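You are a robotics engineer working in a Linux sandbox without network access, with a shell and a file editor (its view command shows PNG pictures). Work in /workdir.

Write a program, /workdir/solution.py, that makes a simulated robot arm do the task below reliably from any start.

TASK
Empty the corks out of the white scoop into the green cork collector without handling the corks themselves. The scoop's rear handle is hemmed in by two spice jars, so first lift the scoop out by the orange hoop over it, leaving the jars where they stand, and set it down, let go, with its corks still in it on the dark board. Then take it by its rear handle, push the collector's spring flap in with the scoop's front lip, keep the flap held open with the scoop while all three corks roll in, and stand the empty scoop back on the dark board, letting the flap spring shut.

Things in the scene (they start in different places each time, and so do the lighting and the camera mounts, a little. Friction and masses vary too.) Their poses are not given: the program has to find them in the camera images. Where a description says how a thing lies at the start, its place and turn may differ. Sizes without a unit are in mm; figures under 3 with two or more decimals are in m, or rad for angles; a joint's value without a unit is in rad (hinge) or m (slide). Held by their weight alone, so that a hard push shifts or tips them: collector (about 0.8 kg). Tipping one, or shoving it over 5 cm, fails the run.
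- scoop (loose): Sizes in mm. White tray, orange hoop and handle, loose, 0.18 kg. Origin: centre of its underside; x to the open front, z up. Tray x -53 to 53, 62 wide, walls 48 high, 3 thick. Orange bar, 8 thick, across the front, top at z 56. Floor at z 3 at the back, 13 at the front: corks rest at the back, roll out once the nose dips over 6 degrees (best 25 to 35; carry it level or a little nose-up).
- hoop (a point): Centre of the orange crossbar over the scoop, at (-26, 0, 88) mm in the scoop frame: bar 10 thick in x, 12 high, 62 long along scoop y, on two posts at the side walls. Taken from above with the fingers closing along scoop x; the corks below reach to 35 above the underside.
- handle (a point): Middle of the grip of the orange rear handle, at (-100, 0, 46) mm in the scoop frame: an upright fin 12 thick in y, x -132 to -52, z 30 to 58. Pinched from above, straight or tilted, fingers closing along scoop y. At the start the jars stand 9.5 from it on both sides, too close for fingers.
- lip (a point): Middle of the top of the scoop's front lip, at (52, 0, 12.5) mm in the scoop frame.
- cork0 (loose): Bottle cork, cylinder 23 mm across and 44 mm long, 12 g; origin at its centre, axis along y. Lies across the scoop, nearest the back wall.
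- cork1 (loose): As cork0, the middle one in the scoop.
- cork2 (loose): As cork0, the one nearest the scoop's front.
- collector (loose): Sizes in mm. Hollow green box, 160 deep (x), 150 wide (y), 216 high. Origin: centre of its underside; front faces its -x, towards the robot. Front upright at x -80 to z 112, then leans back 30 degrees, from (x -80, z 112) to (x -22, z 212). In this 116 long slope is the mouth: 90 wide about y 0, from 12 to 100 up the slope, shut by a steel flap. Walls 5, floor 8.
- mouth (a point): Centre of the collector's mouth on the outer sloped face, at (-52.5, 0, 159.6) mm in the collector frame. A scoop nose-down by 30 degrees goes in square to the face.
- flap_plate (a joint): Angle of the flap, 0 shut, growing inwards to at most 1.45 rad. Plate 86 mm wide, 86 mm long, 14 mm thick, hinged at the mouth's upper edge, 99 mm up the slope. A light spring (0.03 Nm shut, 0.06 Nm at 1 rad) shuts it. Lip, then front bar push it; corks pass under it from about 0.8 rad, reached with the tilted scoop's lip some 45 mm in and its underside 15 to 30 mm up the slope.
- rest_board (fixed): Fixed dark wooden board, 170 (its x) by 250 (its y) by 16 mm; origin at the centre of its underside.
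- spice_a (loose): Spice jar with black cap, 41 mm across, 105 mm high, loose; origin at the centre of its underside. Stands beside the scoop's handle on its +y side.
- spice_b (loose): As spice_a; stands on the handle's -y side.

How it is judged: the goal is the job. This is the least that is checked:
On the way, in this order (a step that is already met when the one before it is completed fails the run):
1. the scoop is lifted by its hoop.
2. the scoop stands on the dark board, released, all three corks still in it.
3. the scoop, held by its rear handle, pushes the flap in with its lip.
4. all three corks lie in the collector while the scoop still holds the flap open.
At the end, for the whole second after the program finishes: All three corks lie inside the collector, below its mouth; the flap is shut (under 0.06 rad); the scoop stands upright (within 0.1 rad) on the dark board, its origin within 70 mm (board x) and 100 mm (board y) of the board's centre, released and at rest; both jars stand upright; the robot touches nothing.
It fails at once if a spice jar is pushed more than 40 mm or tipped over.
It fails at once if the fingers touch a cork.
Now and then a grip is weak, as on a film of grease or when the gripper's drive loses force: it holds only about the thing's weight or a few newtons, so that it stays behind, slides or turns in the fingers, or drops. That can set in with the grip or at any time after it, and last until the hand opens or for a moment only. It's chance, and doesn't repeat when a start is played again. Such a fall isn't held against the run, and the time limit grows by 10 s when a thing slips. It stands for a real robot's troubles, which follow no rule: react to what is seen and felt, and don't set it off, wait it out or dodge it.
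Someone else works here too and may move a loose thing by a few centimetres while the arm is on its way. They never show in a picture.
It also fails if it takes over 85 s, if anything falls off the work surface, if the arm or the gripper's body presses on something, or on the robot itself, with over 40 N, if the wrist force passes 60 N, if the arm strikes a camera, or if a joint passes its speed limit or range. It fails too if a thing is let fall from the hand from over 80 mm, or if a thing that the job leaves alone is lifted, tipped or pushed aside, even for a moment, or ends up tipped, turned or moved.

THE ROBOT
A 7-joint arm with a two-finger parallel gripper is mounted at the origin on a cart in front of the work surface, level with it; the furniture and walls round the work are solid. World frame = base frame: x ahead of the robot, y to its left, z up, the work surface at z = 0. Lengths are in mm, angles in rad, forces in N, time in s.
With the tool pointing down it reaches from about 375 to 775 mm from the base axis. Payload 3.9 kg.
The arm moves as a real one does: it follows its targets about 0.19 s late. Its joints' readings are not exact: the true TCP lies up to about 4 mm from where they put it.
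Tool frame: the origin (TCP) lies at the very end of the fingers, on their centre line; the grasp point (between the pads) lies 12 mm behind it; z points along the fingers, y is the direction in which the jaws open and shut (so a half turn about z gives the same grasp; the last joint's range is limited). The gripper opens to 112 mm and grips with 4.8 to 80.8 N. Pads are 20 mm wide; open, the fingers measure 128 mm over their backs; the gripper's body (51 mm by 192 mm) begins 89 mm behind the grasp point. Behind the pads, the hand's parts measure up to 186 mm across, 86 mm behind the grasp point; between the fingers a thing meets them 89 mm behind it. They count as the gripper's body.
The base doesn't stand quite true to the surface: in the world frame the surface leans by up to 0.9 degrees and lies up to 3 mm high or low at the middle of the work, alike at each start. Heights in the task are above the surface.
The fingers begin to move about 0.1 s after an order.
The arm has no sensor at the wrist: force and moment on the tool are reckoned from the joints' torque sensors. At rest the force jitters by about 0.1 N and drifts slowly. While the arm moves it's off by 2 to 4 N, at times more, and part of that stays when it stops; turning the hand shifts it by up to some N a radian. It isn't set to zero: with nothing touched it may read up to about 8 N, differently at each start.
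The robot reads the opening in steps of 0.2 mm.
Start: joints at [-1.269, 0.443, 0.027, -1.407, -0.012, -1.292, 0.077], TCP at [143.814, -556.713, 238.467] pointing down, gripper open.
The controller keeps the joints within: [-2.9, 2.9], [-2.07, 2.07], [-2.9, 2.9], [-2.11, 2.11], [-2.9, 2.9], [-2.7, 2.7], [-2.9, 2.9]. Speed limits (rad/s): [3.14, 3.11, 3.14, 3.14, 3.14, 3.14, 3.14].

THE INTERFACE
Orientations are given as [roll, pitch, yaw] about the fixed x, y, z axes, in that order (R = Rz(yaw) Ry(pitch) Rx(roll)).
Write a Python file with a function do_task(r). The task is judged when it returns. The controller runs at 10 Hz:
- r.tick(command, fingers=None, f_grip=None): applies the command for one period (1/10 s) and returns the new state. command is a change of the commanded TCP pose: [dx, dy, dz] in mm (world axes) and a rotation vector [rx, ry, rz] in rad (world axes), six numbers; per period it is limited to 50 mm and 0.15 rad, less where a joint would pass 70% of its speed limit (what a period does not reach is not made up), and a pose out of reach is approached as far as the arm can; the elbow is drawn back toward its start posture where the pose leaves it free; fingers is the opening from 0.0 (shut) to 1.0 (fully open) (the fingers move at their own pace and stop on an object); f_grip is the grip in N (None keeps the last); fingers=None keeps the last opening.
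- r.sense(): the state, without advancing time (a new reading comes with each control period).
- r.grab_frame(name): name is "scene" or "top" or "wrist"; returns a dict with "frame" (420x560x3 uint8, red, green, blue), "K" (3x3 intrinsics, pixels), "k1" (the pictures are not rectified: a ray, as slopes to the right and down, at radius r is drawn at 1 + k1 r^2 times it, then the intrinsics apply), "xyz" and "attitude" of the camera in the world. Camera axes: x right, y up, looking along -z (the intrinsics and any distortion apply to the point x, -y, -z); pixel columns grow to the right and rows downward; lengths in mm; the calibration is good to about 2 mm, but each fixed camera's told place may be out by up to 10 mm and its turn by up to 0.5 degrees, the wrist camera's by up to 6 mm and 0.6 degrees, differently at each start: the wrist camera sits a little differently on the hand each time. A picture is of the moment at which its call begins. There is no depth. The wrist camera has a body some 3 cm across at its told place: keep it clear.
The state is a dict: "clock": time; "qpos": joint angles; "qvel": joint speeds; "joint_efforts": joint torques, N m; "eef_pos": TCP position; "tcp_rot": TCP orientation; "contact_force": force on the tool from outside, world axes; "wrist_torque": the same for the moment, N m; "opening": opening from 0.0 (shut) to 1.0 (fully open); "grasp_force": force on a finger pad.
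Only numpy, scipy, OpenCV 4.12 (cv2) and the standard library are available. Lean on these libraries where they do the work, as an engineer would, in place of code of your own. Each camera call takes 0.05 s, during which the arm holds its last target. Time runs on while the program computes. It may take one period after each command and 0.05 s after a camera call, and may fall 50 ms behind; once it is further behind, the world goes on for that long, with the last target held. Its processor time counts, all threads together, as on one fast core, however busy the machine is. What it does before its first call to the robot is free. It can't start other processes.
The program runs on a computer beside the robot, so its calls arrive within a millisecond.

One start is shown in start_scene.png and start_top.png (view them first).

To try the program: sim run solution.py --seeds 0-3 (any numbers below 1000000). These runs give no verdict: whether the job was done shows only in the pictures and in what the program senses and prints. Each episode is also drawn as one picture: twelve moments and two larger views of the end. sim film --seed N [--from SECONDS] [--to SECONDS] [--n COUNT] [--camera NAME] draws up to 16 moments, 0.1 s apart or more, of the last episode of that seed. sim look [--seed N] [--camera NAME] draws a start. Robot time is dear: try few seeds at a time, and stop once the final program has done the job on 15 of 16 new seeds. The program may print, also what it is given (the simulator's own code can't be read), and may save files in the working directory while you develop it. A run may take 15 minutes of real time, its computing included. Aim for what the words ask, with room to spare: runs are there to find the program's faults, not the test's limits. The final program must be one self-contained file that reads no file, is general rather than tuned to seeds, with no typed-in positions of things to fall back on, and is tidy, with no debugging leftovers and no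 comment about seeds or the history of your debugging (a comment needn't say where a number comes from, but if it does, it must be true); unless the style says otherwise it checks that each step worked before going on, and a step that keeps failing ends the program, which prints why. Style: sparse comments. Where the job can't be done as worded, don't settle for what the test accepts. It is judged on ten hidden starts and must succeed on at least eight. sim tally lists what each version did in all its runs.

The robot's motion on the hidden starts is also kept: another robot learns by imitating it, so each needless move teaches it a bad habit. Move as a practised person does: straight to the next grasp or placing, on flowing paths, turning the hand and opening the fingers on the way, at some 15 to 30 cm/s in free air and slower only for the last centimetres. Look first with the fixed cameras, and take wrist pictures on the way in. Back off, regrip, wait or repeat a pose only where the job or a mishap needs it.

View /workdir/start_scene.png

View /workdir/start_top.png

```bash
cd /workdir; ls -la; sim --help; nproc; python3 -V
```

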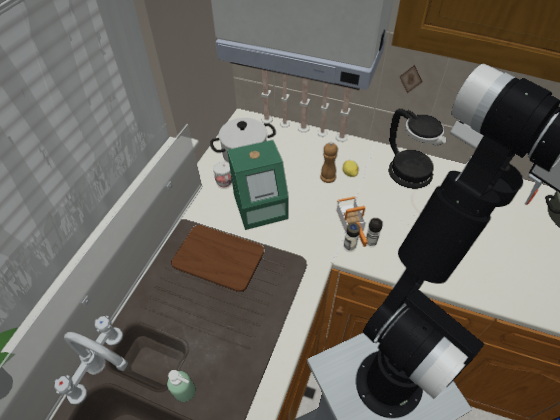

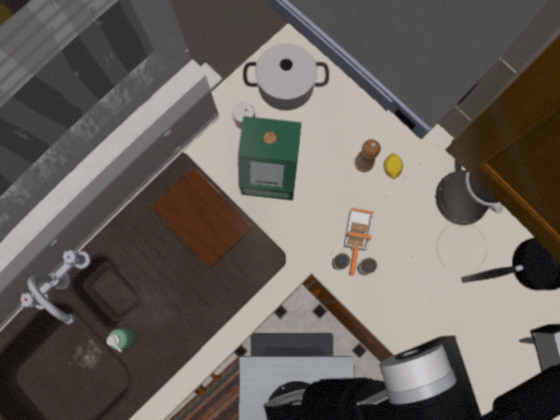

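```text
total 672
drwxr-xr-x  3 agent agent   4096 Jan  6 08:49 .
drwxr-xr-x 23 root  root    4096 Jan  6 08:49 ..
drwxr-xr-x  2 agent agent   4096 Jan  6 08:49 pics
-rw-r--r--  1 agent agent 294226 Jan  1  1970 start_scene.png
-rw-r--r--  1 agent agent 379378 Jan  1  1970 start_top.png
usage: sim [-h] {run,look,film,tally} ...

positional arguments:
  {run,look,film,tally}

options:
  -h, --help            show this help message and exit
4
Python 3.13.15
```

```bash
cd /workdir; sim run --help; sim look --help; sim film --help; sim tally; ls pics; python3 -c "import matplotlib; print('mpl')"; pip list 2>/dev/null
mkdir -p dev; cat > dev/grab.py <<'E'
import numpy as np, pickle, time, os
def do_task(r):
    d={n:r.grab_frame(n) for n in ('scene','top','wrist')}
    d['s']=r.sense()
    for n in ('scene','top','wrist'): print(n,{k:np.round(v,4).tolist() for k,v in d[n].items() if k!='frame'})
    print(d['s'])
    pickle.dump(d,open('/workdir/dev/start_%d.pkl'%(time.time_ns()),'wb'))
E
sim run dev/grab.py --seeds 0-1; ls dev pics
```

```text
usage: sim run [-h] [--seeds SEEDS] [--film] program

positional arguments:
  program

options:
  -h, --help     show this help message and exit
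  --seeds SEEDS
  --film
usage: sim look [-h] [--seed SEED] [--camera CAMERA]

options:
  -h, --help       show this help message and exit
  --seed SEED
  --camera CAMERA
usage: sim film [-h] [--seed SEED] [--from START] [--to STOP] [--n N]
                [--camera CAMERA]

options:
  -h, --help       show this help message and exit
  --seed SEED
  --from START
  --to STOP
  --n N
  --camera CAMERA
no runs yet
seed 0: ran (1.45 s)
  peaks (forces smoothed over 0.04 s; joint_speed as a share of its limit): {'wrist_N': 0.02, 'joint_speed': 0.0}
  printed:
    scene {'K': [[415.453, 0.0, 286.2585], [0.0, 415.453, 203.7255], [0.0, 0.0, 1.0]], 'k1': -0.0971, 'xyz': [-178.8896, 360.2489, 1067.9477], 'attitude': [0.6841, 0.0224, -2.0566]}
    top {'K': [[513.0506, 0.0, 281.6165], [0.0, 513.0506, 215.4333], [0.0, 0.0, 1.0]], 'k1': -0.1706, 'xyz': [310.283, 56.5696, 1428.4223], 'attitude': [0.1791, -0.0026, -1.5711]}
    wrist {'K': [[333.4891, 0.0, 280.4814], [0.0, 333.4891, 206.9999], [0.0, 0.0, 1.0]], 'k1': -0.0537, 'xyz': [164.3919, -632.1308, 428.177], 'attitude': [-0.2533, 0.0011, -2.8875]}
    {'clock': 0.15, 'qpos': array([-1.26906998,  0.44352881,  0.0274854 , -1.40800813, -0.01212262,
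           -1.29159833,  0.07700549]), 'qvel': array([-1.76881870e-03,  5.41053558e-04, -9.86723100e-04, -3.89532916e-04,
           -8.75939522e-05, -1.34511587e-03, -1.27223409e-03]), 'joint_efforts': array([ -1.44650946, -43.74161963,  -2.74493171,  14.25267644,
            -1.37060585,   0.25603906,   0.08077275]), 'eef_pos': array([ 143.79337429, -556.36237202,  237.83582144]), 'tcp_rot': array([-3.14155393e+00,  1.38325166e-03, -1.31789120e+00]), 'contact_force': array([ 1.8315923 ,  1.53653175, -2.42162633]), 'wrist_torque': array([ 0.26661352, -0.19676917,  0.07340922]), 'grasp_force': 0.0, 'opening': 1.0000089206066012}
seed 1: ran (1.45 s)
  peaks (forces smoothed over 0.04 s; joint_speed as a share of its limit): {'wrist_N': 0.02, 'joint_speed': 0.0}
  printed:
    scene {'K': [[415.453, 0.0, 286.2585], [0.0, 415.453, 203.7255], [0.0, 0.0, 1.0]], 'k1': -0.0971, 'xyz': [-160.9826, 379.8014, 1066.8602], 'attitude': [0.696, 0.0081, -2.0066]}
    top {'K': [[513.0506, 0.0, 281.6165], [0.0, 513.0506, 215.4333], [0.0, 0.0, 1.0]], 'k1': -0.1706, 'xyz': [305.149, 47.3842, 1420.7434], 'attitude': [0.1549, -0.0017, -1.5898]}
    wrist {'K': [[333.4891, 0.0, 280.4814], [0.0, 333.4891, 206.9999], [0.0, 0.0, 1.0]], 'k1': -0.0537, 'xyz': [164.3941, -632.1304, 428.1844], 'attitude': [-0.2533, 0.0011, -2.8875]}
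    {'clock': 0.15, 'qpos': array([-1.26911119,  0.4434904 ,  0.02749275, -1.40802936, -0.01210853,
           -1.29158262,  0.07700033]), 'qvel': array([ 7.21290310e-04, -2.97405548e-03, -8.23704808e-04, -8.26130780e-05,
            1.50169569e-03,  9.84391862e-04,  1.03470432e-03]), 'joint_efforts': array([ 5.04850588e-01, -4.31581361e+01, -1.31464249e+00,  1.25402832e+01,
           -5.59905901e-01, -3.75589776e-01,  1.93436793e-03]), 'eef_pos': array([ 143.77805355, -556.36348475,  237.84902196]), 'tcp_rot': array([-3.14153576e+00,  1.35158617e-03, -1.31792423e+00]), 'contact_force': array([-0.30260995, -2.9072512 , -0.65284529]), 'wrist_torque': array([-0.02379451,  0.00549102, -0.02208629]), 'grasp_force': 0.0, 'opening': 1.0000089206066012}
2 run
dev:
grab.py
start_1799225498541870059.pkl
start_1799225498736241315.pkl

pics:
Traceback (most recent call last):
  File "<string>", line 1, in <module>
    import matplotlib; print('mpl')
    ^^^^^^^^^^^^^^^^^
ModuleNotFoundError: No module named 'matplotlib'
```

```bash
cd /workdir; sim run dev/grab.py --seeds 2-11 >/dev/null; i=0; for f in $(ls dev/start_1*.pkl); do mv $f dev/s$i.pkl; i=$((i+1)); done; ls dev pics; cat > dev/m.py <<'E'
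import pickle,cv2,numpy as np
D=[pickle.load(open(f'dev/s{i}.pkl','rb')) for i in range(12)]
def sheet(ims,n): return np.vstack([np.hstack(ims[i:i+n]) for i in range(0,len(ims),n)])[...,::-1]
cv2.imwrite('dev/a.png',sheet([cv2.resize(d['top']['frame'][60:340,110:440],None,fx=1.5,fy=1.5,interpolation=cv2.INTER_CUBIC) for d in D],4))
cv2.imwrite('dev/b.png',sheet([cv2.resize(d['scene']['frame'][80:340,110:440],None,fx=1.5,fy=1.5,interpolation=cv2.INTER_CUBIC) for d in D],4))
cv2.imwrite('dev/c.png',sheet([d['wrist']['frame'] for d in D[:2]],2))
for d in D: print(np.round(d['top']['xyz']),np.round(d['scene']['xyz']))
E
python3 dev/m.py
```

View /workdir/dev/a.png

View /workdir/dev/b.png

View /workdir/dev/c.png

```text
dev:
grab.py
s0.pkl
s1.pkl
s10.pkl
s11.pkl
s2.pkl
s3.pkl
s4.pkl
s5.pkl
s6.pkl
s7.pkl
s8.pkl
s9.pkl

pics:
[ 305.   47. 1421.] [-161.  380. 1067.]
[ 310.   57. 1428.] [-179.  360. 1068.]
[ 282.   45. 1448.] [-172.  391. 1069.]
[ 308.   46. 1416.] [-169.  386. 1092.]
[ 310.   38. 1448.] [-174.  376. 1077.]
[ 295.   38. 1454.] [-185.  363. 1073.]
[ 305.   55. 1417.] [-193.  370. 1064.]
[ 288.   28. 1448.] [-160.  392. 1093.]
[ 282.   42. 1449.] [-184.  394. 1066.]
[ 283.   50. 1443.] [-192.  380. 1086.]
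[ 297.   38. 1452.] [-192.  385. 1066.]
[ 283.   43. 1420.] [-192.  385. 1086.]
```

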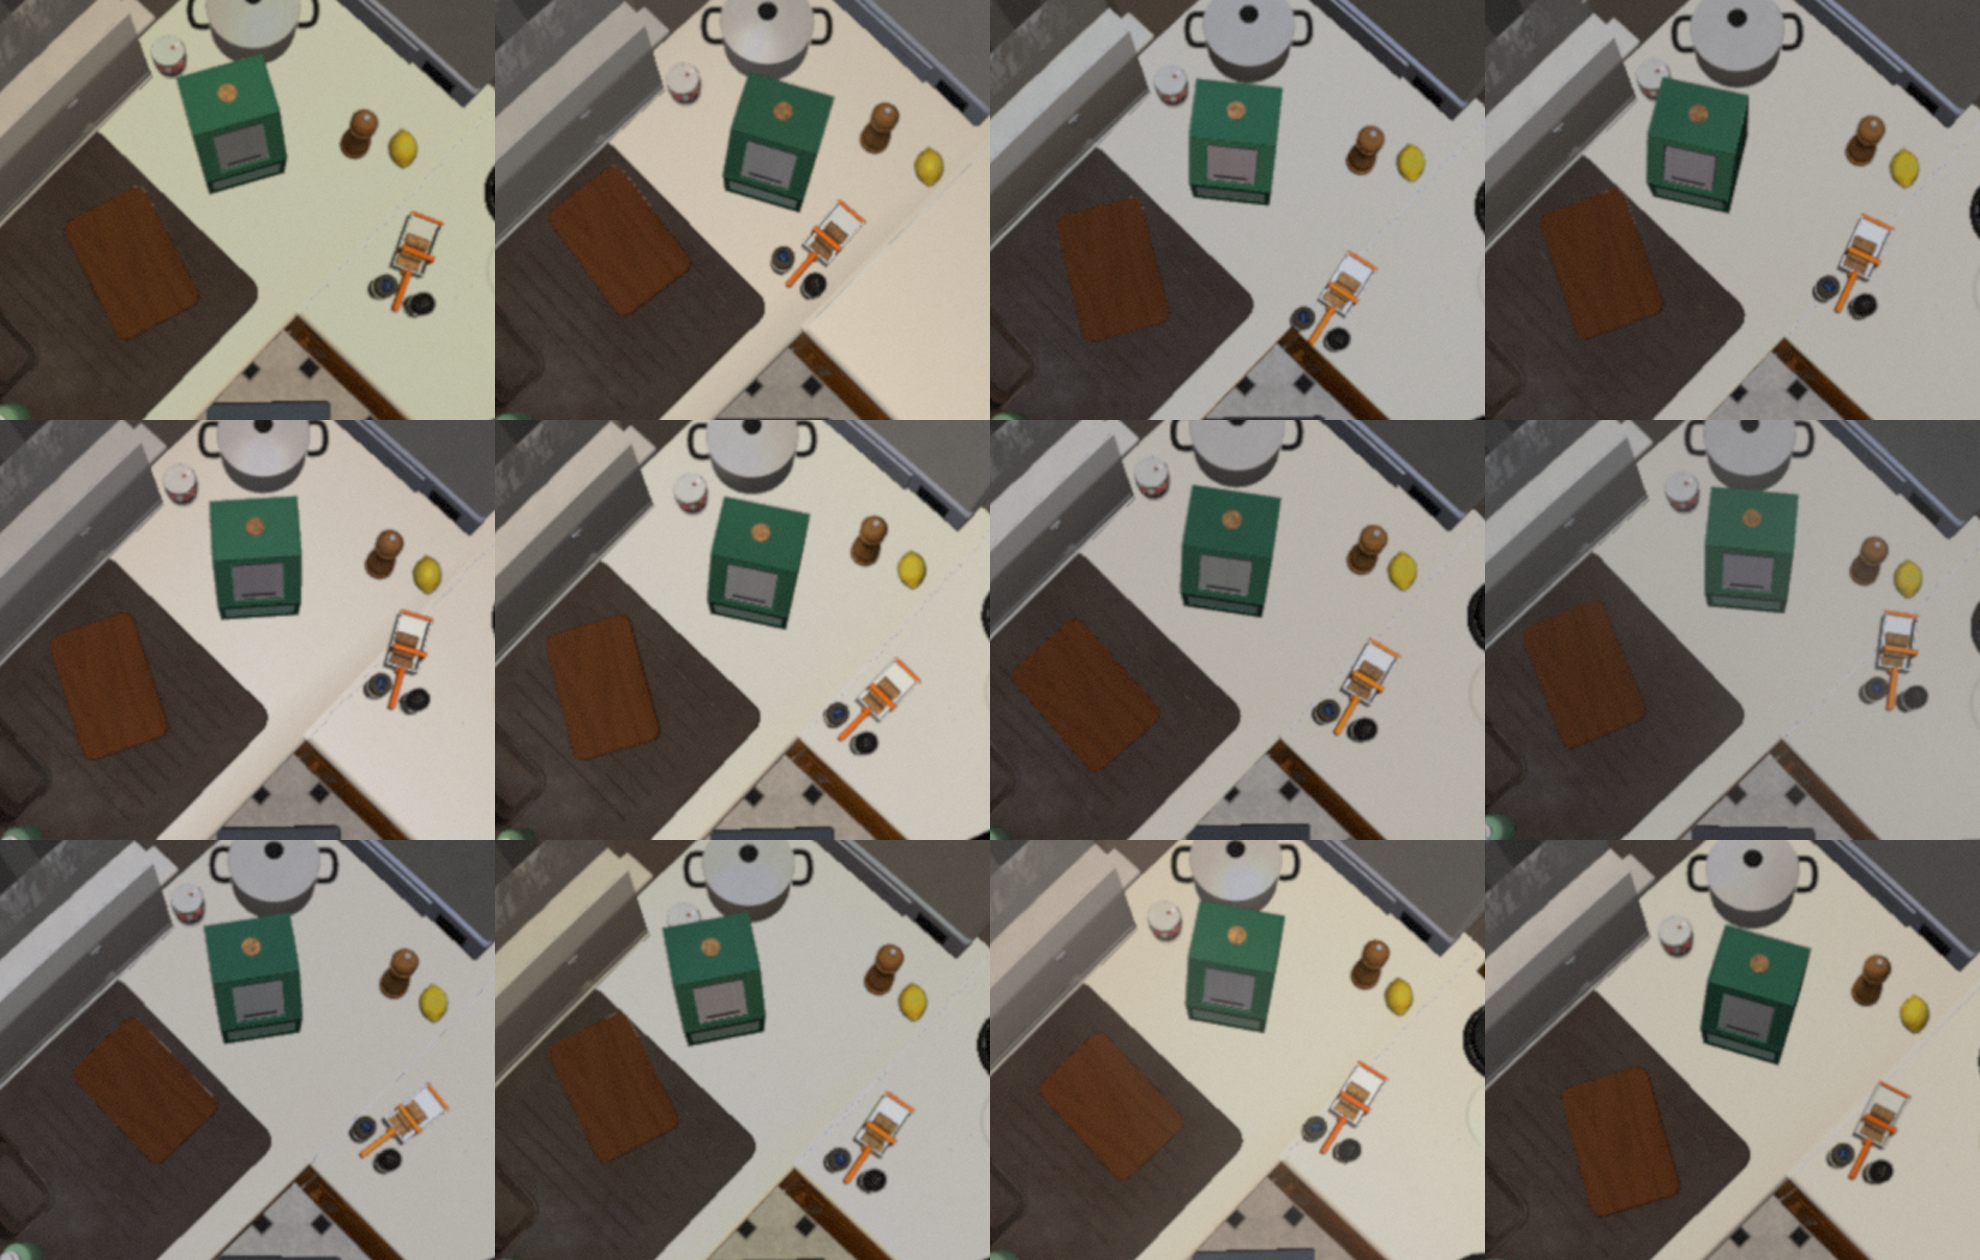

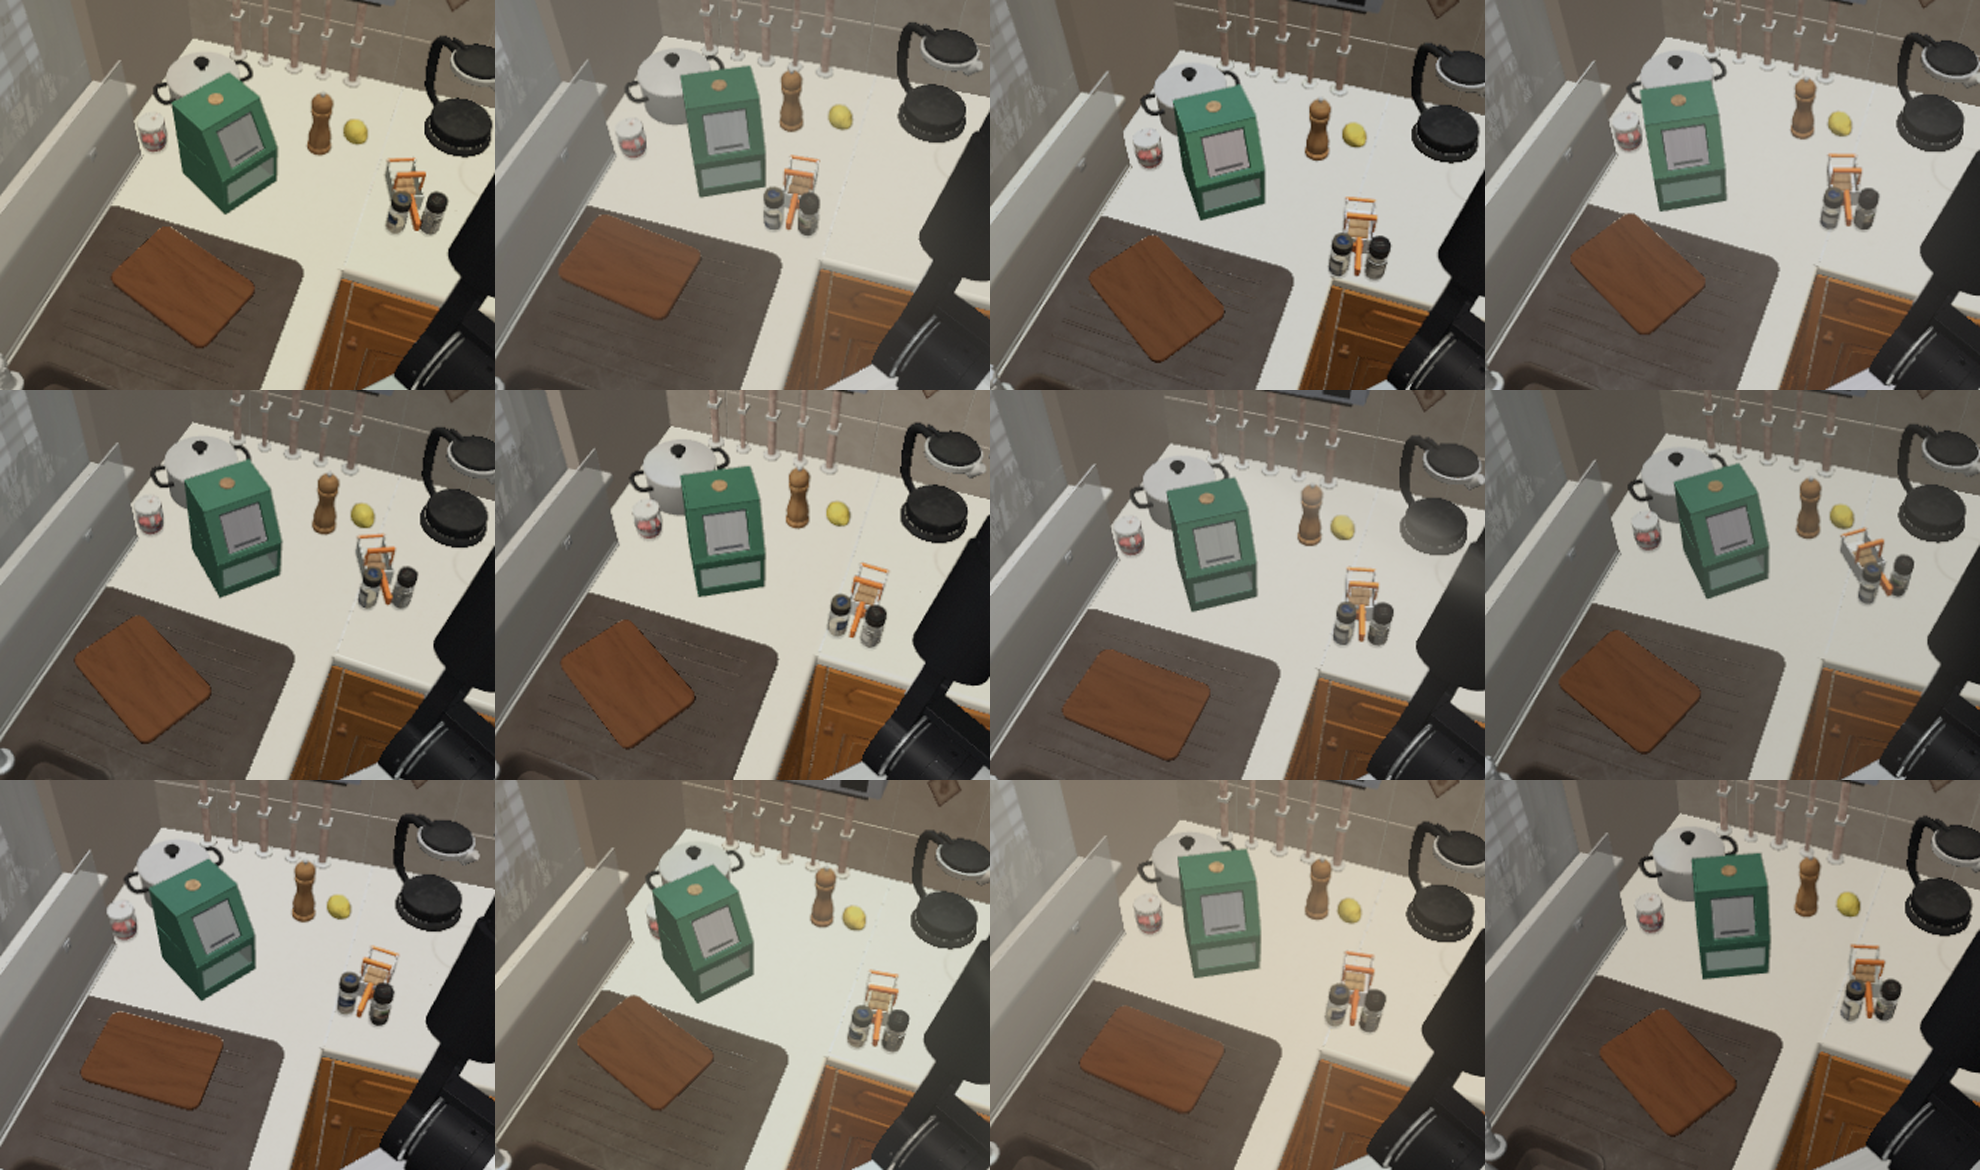

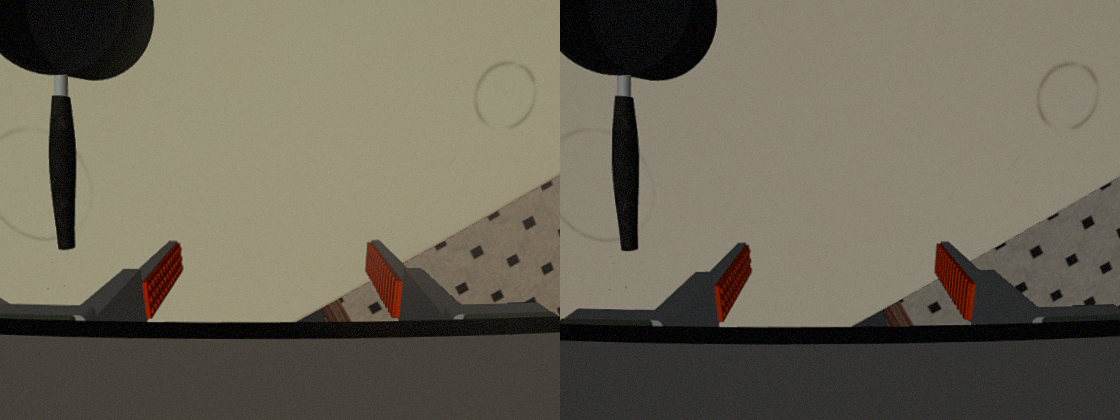

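```bash
cd /workdir; cat > dev/m.py <<'E'
import pickle,cv2,numpy as np
D=[pickle.load(open(f'dev/s{i}.pkl','rb')) for i in range(12)]
def sheet(ims,n): return np.vstack([np.hstack(ims[i:i+n]) for i in range(0,len(ims),n)])[...,::-1]
ims=[]
for i in (0,7,10):
  for c,(y,x) in (('top',(160,270)),('scene',(140,270))):
    f=D[i][c]['frame'][y:y+130,x:x+160]
    h=cv2.cvtColor(f,cv2.COLOR_RGB2HSV)
    ff=f.astype(float)
    o=np.clip((ff[...,0]-ff[...,1])/(ff[...,0]+10)*400,0,255).astype(np.uint8)
    o2=np.clip((ff[...,0]-ff[...,2])*1.5,0,255).astype(np.uint8)
    for g in (f,np.dstack([o]*3),np.dstack([o2]*3)): ims.append(cv2.resize(g,None,fx=2,fy=2,interpolation=cv2.INTER_NEAREST))
cv2.imwrite('dev/a.png',sheet(ims,6))
ims=[cv2.resize(d['wrist']['frame'][220:340,120:440],None,fx=3,fy=3,interpolation=cv2.INTER_NEAREST) for d in D[:6]]
cv2.imwrite('dev/b.png',sheet(ims,2))
E
python3 dev/m.py
```

View /workdir/dev/a.png

View /workdir/dev/b.png

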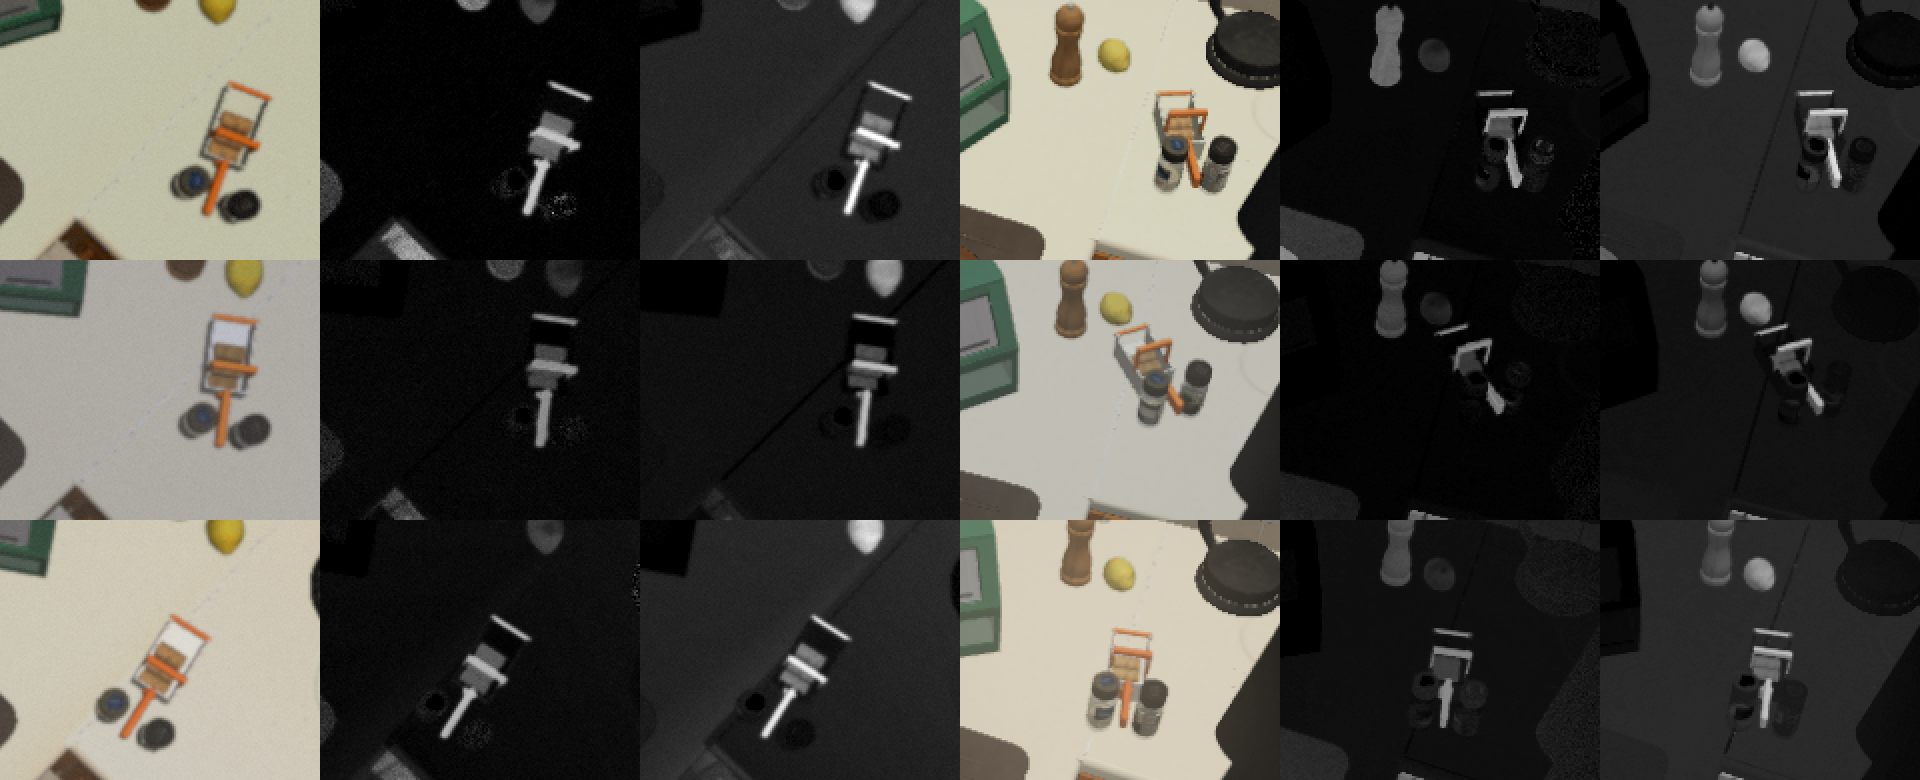

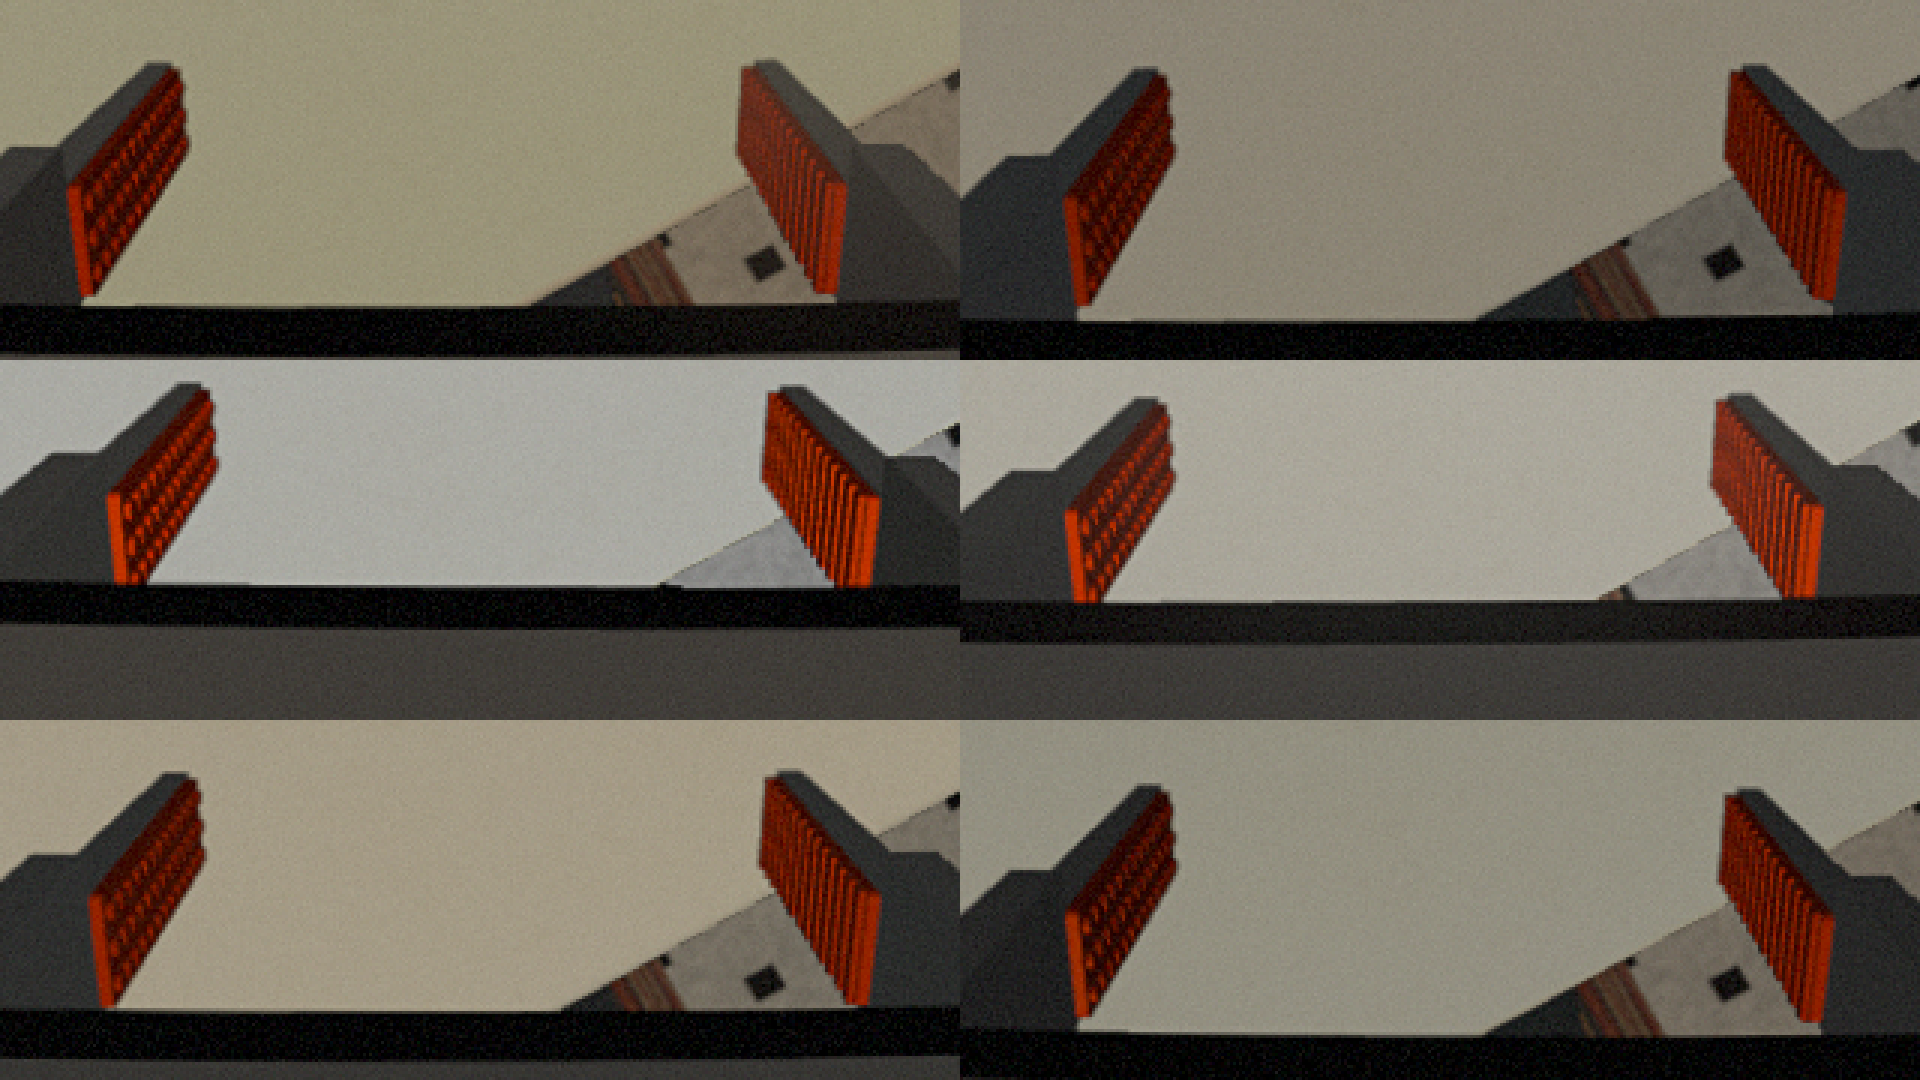

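```bash
cd /workdir; cat > dev/vis.py <<'E'
import itertools
import cv2
import numpy as np
from scipy.optimize import least_squares
from scipy.spatial.transform import Rotation as Rot

def pose(xyz=(0,0,0), yaw=0.0, pitch=0.0, roll=0.0):
    T=np.eye(4); T[:3,:3]=Rot.from_euler('xyz',[roll,pitch,yaw]).as_matrix(); T[:3,3]=xyz; return T
def apply(T,p): return np.asarray(p,float)@T[:3,:3].T+T[:3,3]
def yaw_of(T): return np.arctan2(T[1,0],T[0,0])
inv=np.linalg.inv
def box(x,y,z): return np.array(list(itertools.product(x,y,z)),float)
SCOOP=[box((-31,-21),(-31,31),(82,94)),box((-132,-52),(-6,6),(30,58)),box((45,53),(-31,31),(48,56)),
       box((-31,-21),(28,31),(48,82)),box((-31,-21),(-31,-28),(48,82))]
def slope(u,y,n=0): return [-80+u*.5+n*.866,y,112+u*.866-n*.5]
COLL=[np.array([[x,y,z] for x,z in ((-80,0),(-80,112),(-22,212),(-22,216),(80,216),(80,0)) for y in (-75,75)],float)]
MOUTH=[np.array([slope(u,y) for u in (12,100) for y in (-45,45)])]
BOARD=[box((-85,85),(-125,125),(0,16))]
class View:
    def __init__(s,g):
        s.rgb=g['frame']; s.K=np.array(g['K'],float); s.dist=np.array([g['k1'],0,0,0.]); 
        a=g['attitude']; s.T=pose(g['xyz'],a[2],a[1],a[0])@np.diag([1.,-1,-1,1])
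    def project(s,P):
        c=(P-s.T[:3,3])@s.T[:3,:3]; n=c[...,:2]/np.maximum(c[...,2:],1)
        n=n*(1+s.dist[0]*np.minimum((n*n).sum(-1,keepdims=True),1.5))
        return n*s.K[0,0]+s.K[:2,2]
    def slopes(s,px): return cv2.undistortPoints(np.asarray(px,float).reshape(-1,1,2),s.K,s.dist).reshape(-1,2)
    def ground(s,px,z):
        n=s.slopes(px); d=np.c_[n,np.ones(len(n))]@s.T[:3,:3].T
        return s.T[:3,3]+d*((z-s.T[2,3])/d[:,2:])
def draw(v,parts,T,img,sc=1,col=(0,255,255)):
    for p in parts:
        W=apply(T,p); px=v.project(W); h=cv2.convexHull(px.astype(np.float32),returnPoints=False).ravel()
        for a,b in zip(h,np.roll(h,1)):
            q=v.project(np.linspace(W[a],W[b],8))
            cv2.polylines(img,[np.int32(((q+.5)*sc-.5)*16)],False,col,1,cv2.LINE_AA,4)
def sheet(ims,n):
    ims=list(ims)
    while len(ims)%n: ims.append(ims[0]*0)
    return np.vstack([np.hstack(ims[i:i+n]) for i in range(0,len(ims),n)])[...,::-1]
E
cat > dev/m.py <<'E'
import pickle,sys; sys.path.insert(0,'dev')
from vis import *
D=[pickle.load(open(f'dev/s{i}.pkl','rb')) for i in range(12)]
ims=[]
for i in (0,1,7,10):
  for c in ('top','scene'):
    f=cv2.GaussianBlur(D[i][c]['frame'].astype(np.float32),(0,0),.7)
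    L=f.sum(2); w=np.median(f[L>np.percentile(L,85)],0); print(w)
    f=f/w; R,G,B=f.transpose(2,0,1)
    ims.append(np.clip(np.dstack([(R-G)*600,(G-R)/(G+R+.1)*800,(R-G)/(R+G+.1)*600]),0,255).astype(np.uint8))
cv2.imwrite('dev/a.png',sheet(ims,4))
d=D[1]; v=View(d['top'])
s=d['s']; a=s['tcp_rot']; H=pose(s['eef_pos'],a[2],a[1],a[0]); print(np.round(inv(H)@View(d['wrist']).T,4))
print(v.ground([[200,218],[270,138],[358,237],[370,145],[395,165],[245,112]],np.array([[16],[216],[94],[150],[40],[80]])))
E
python3 dev/m.py
```

View /workdir/dev/a.png

```text
[192.29825 191.22662 166.60583]
[212.88297 208.92679 187.06982]
[204.89389 193.77086 175.45297]
[210.11926 206.00633 192.6554 ]
[173.94234 170.58203 164.3466 ]
[190.95175 189.1599  179.40424]
[206.19505 199.45743 181.74136]
[213.99864 205.78903 187.     ]
[[ 1.100000e-03 -9.684000e-01 -2.492000e-01  7.824890e+01]
 [ 1.000000e+00  1.400000e-03 -8.000000e-04 -9.920000e-01]
 [ 1.100000e-03 -2.492000e-01  9.684000e-01 -1.904496e+02]
 [ 0.000000e+00  0.000000e+00  0.000000e+00  1.000000e+00]]
[[ 558.56598317  281.93029465   16.        ]
 [ 724.8093183    82.15980466  216.        ]
 [ 494.10434379 -148.16626737   94.        ]
 [ 729.30801441 -178.43220628  150.        ]
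 [ 706.75386129 -268.07696541   40.        ]
 [ 848.07634034  155.30974086   80.        ]]
```

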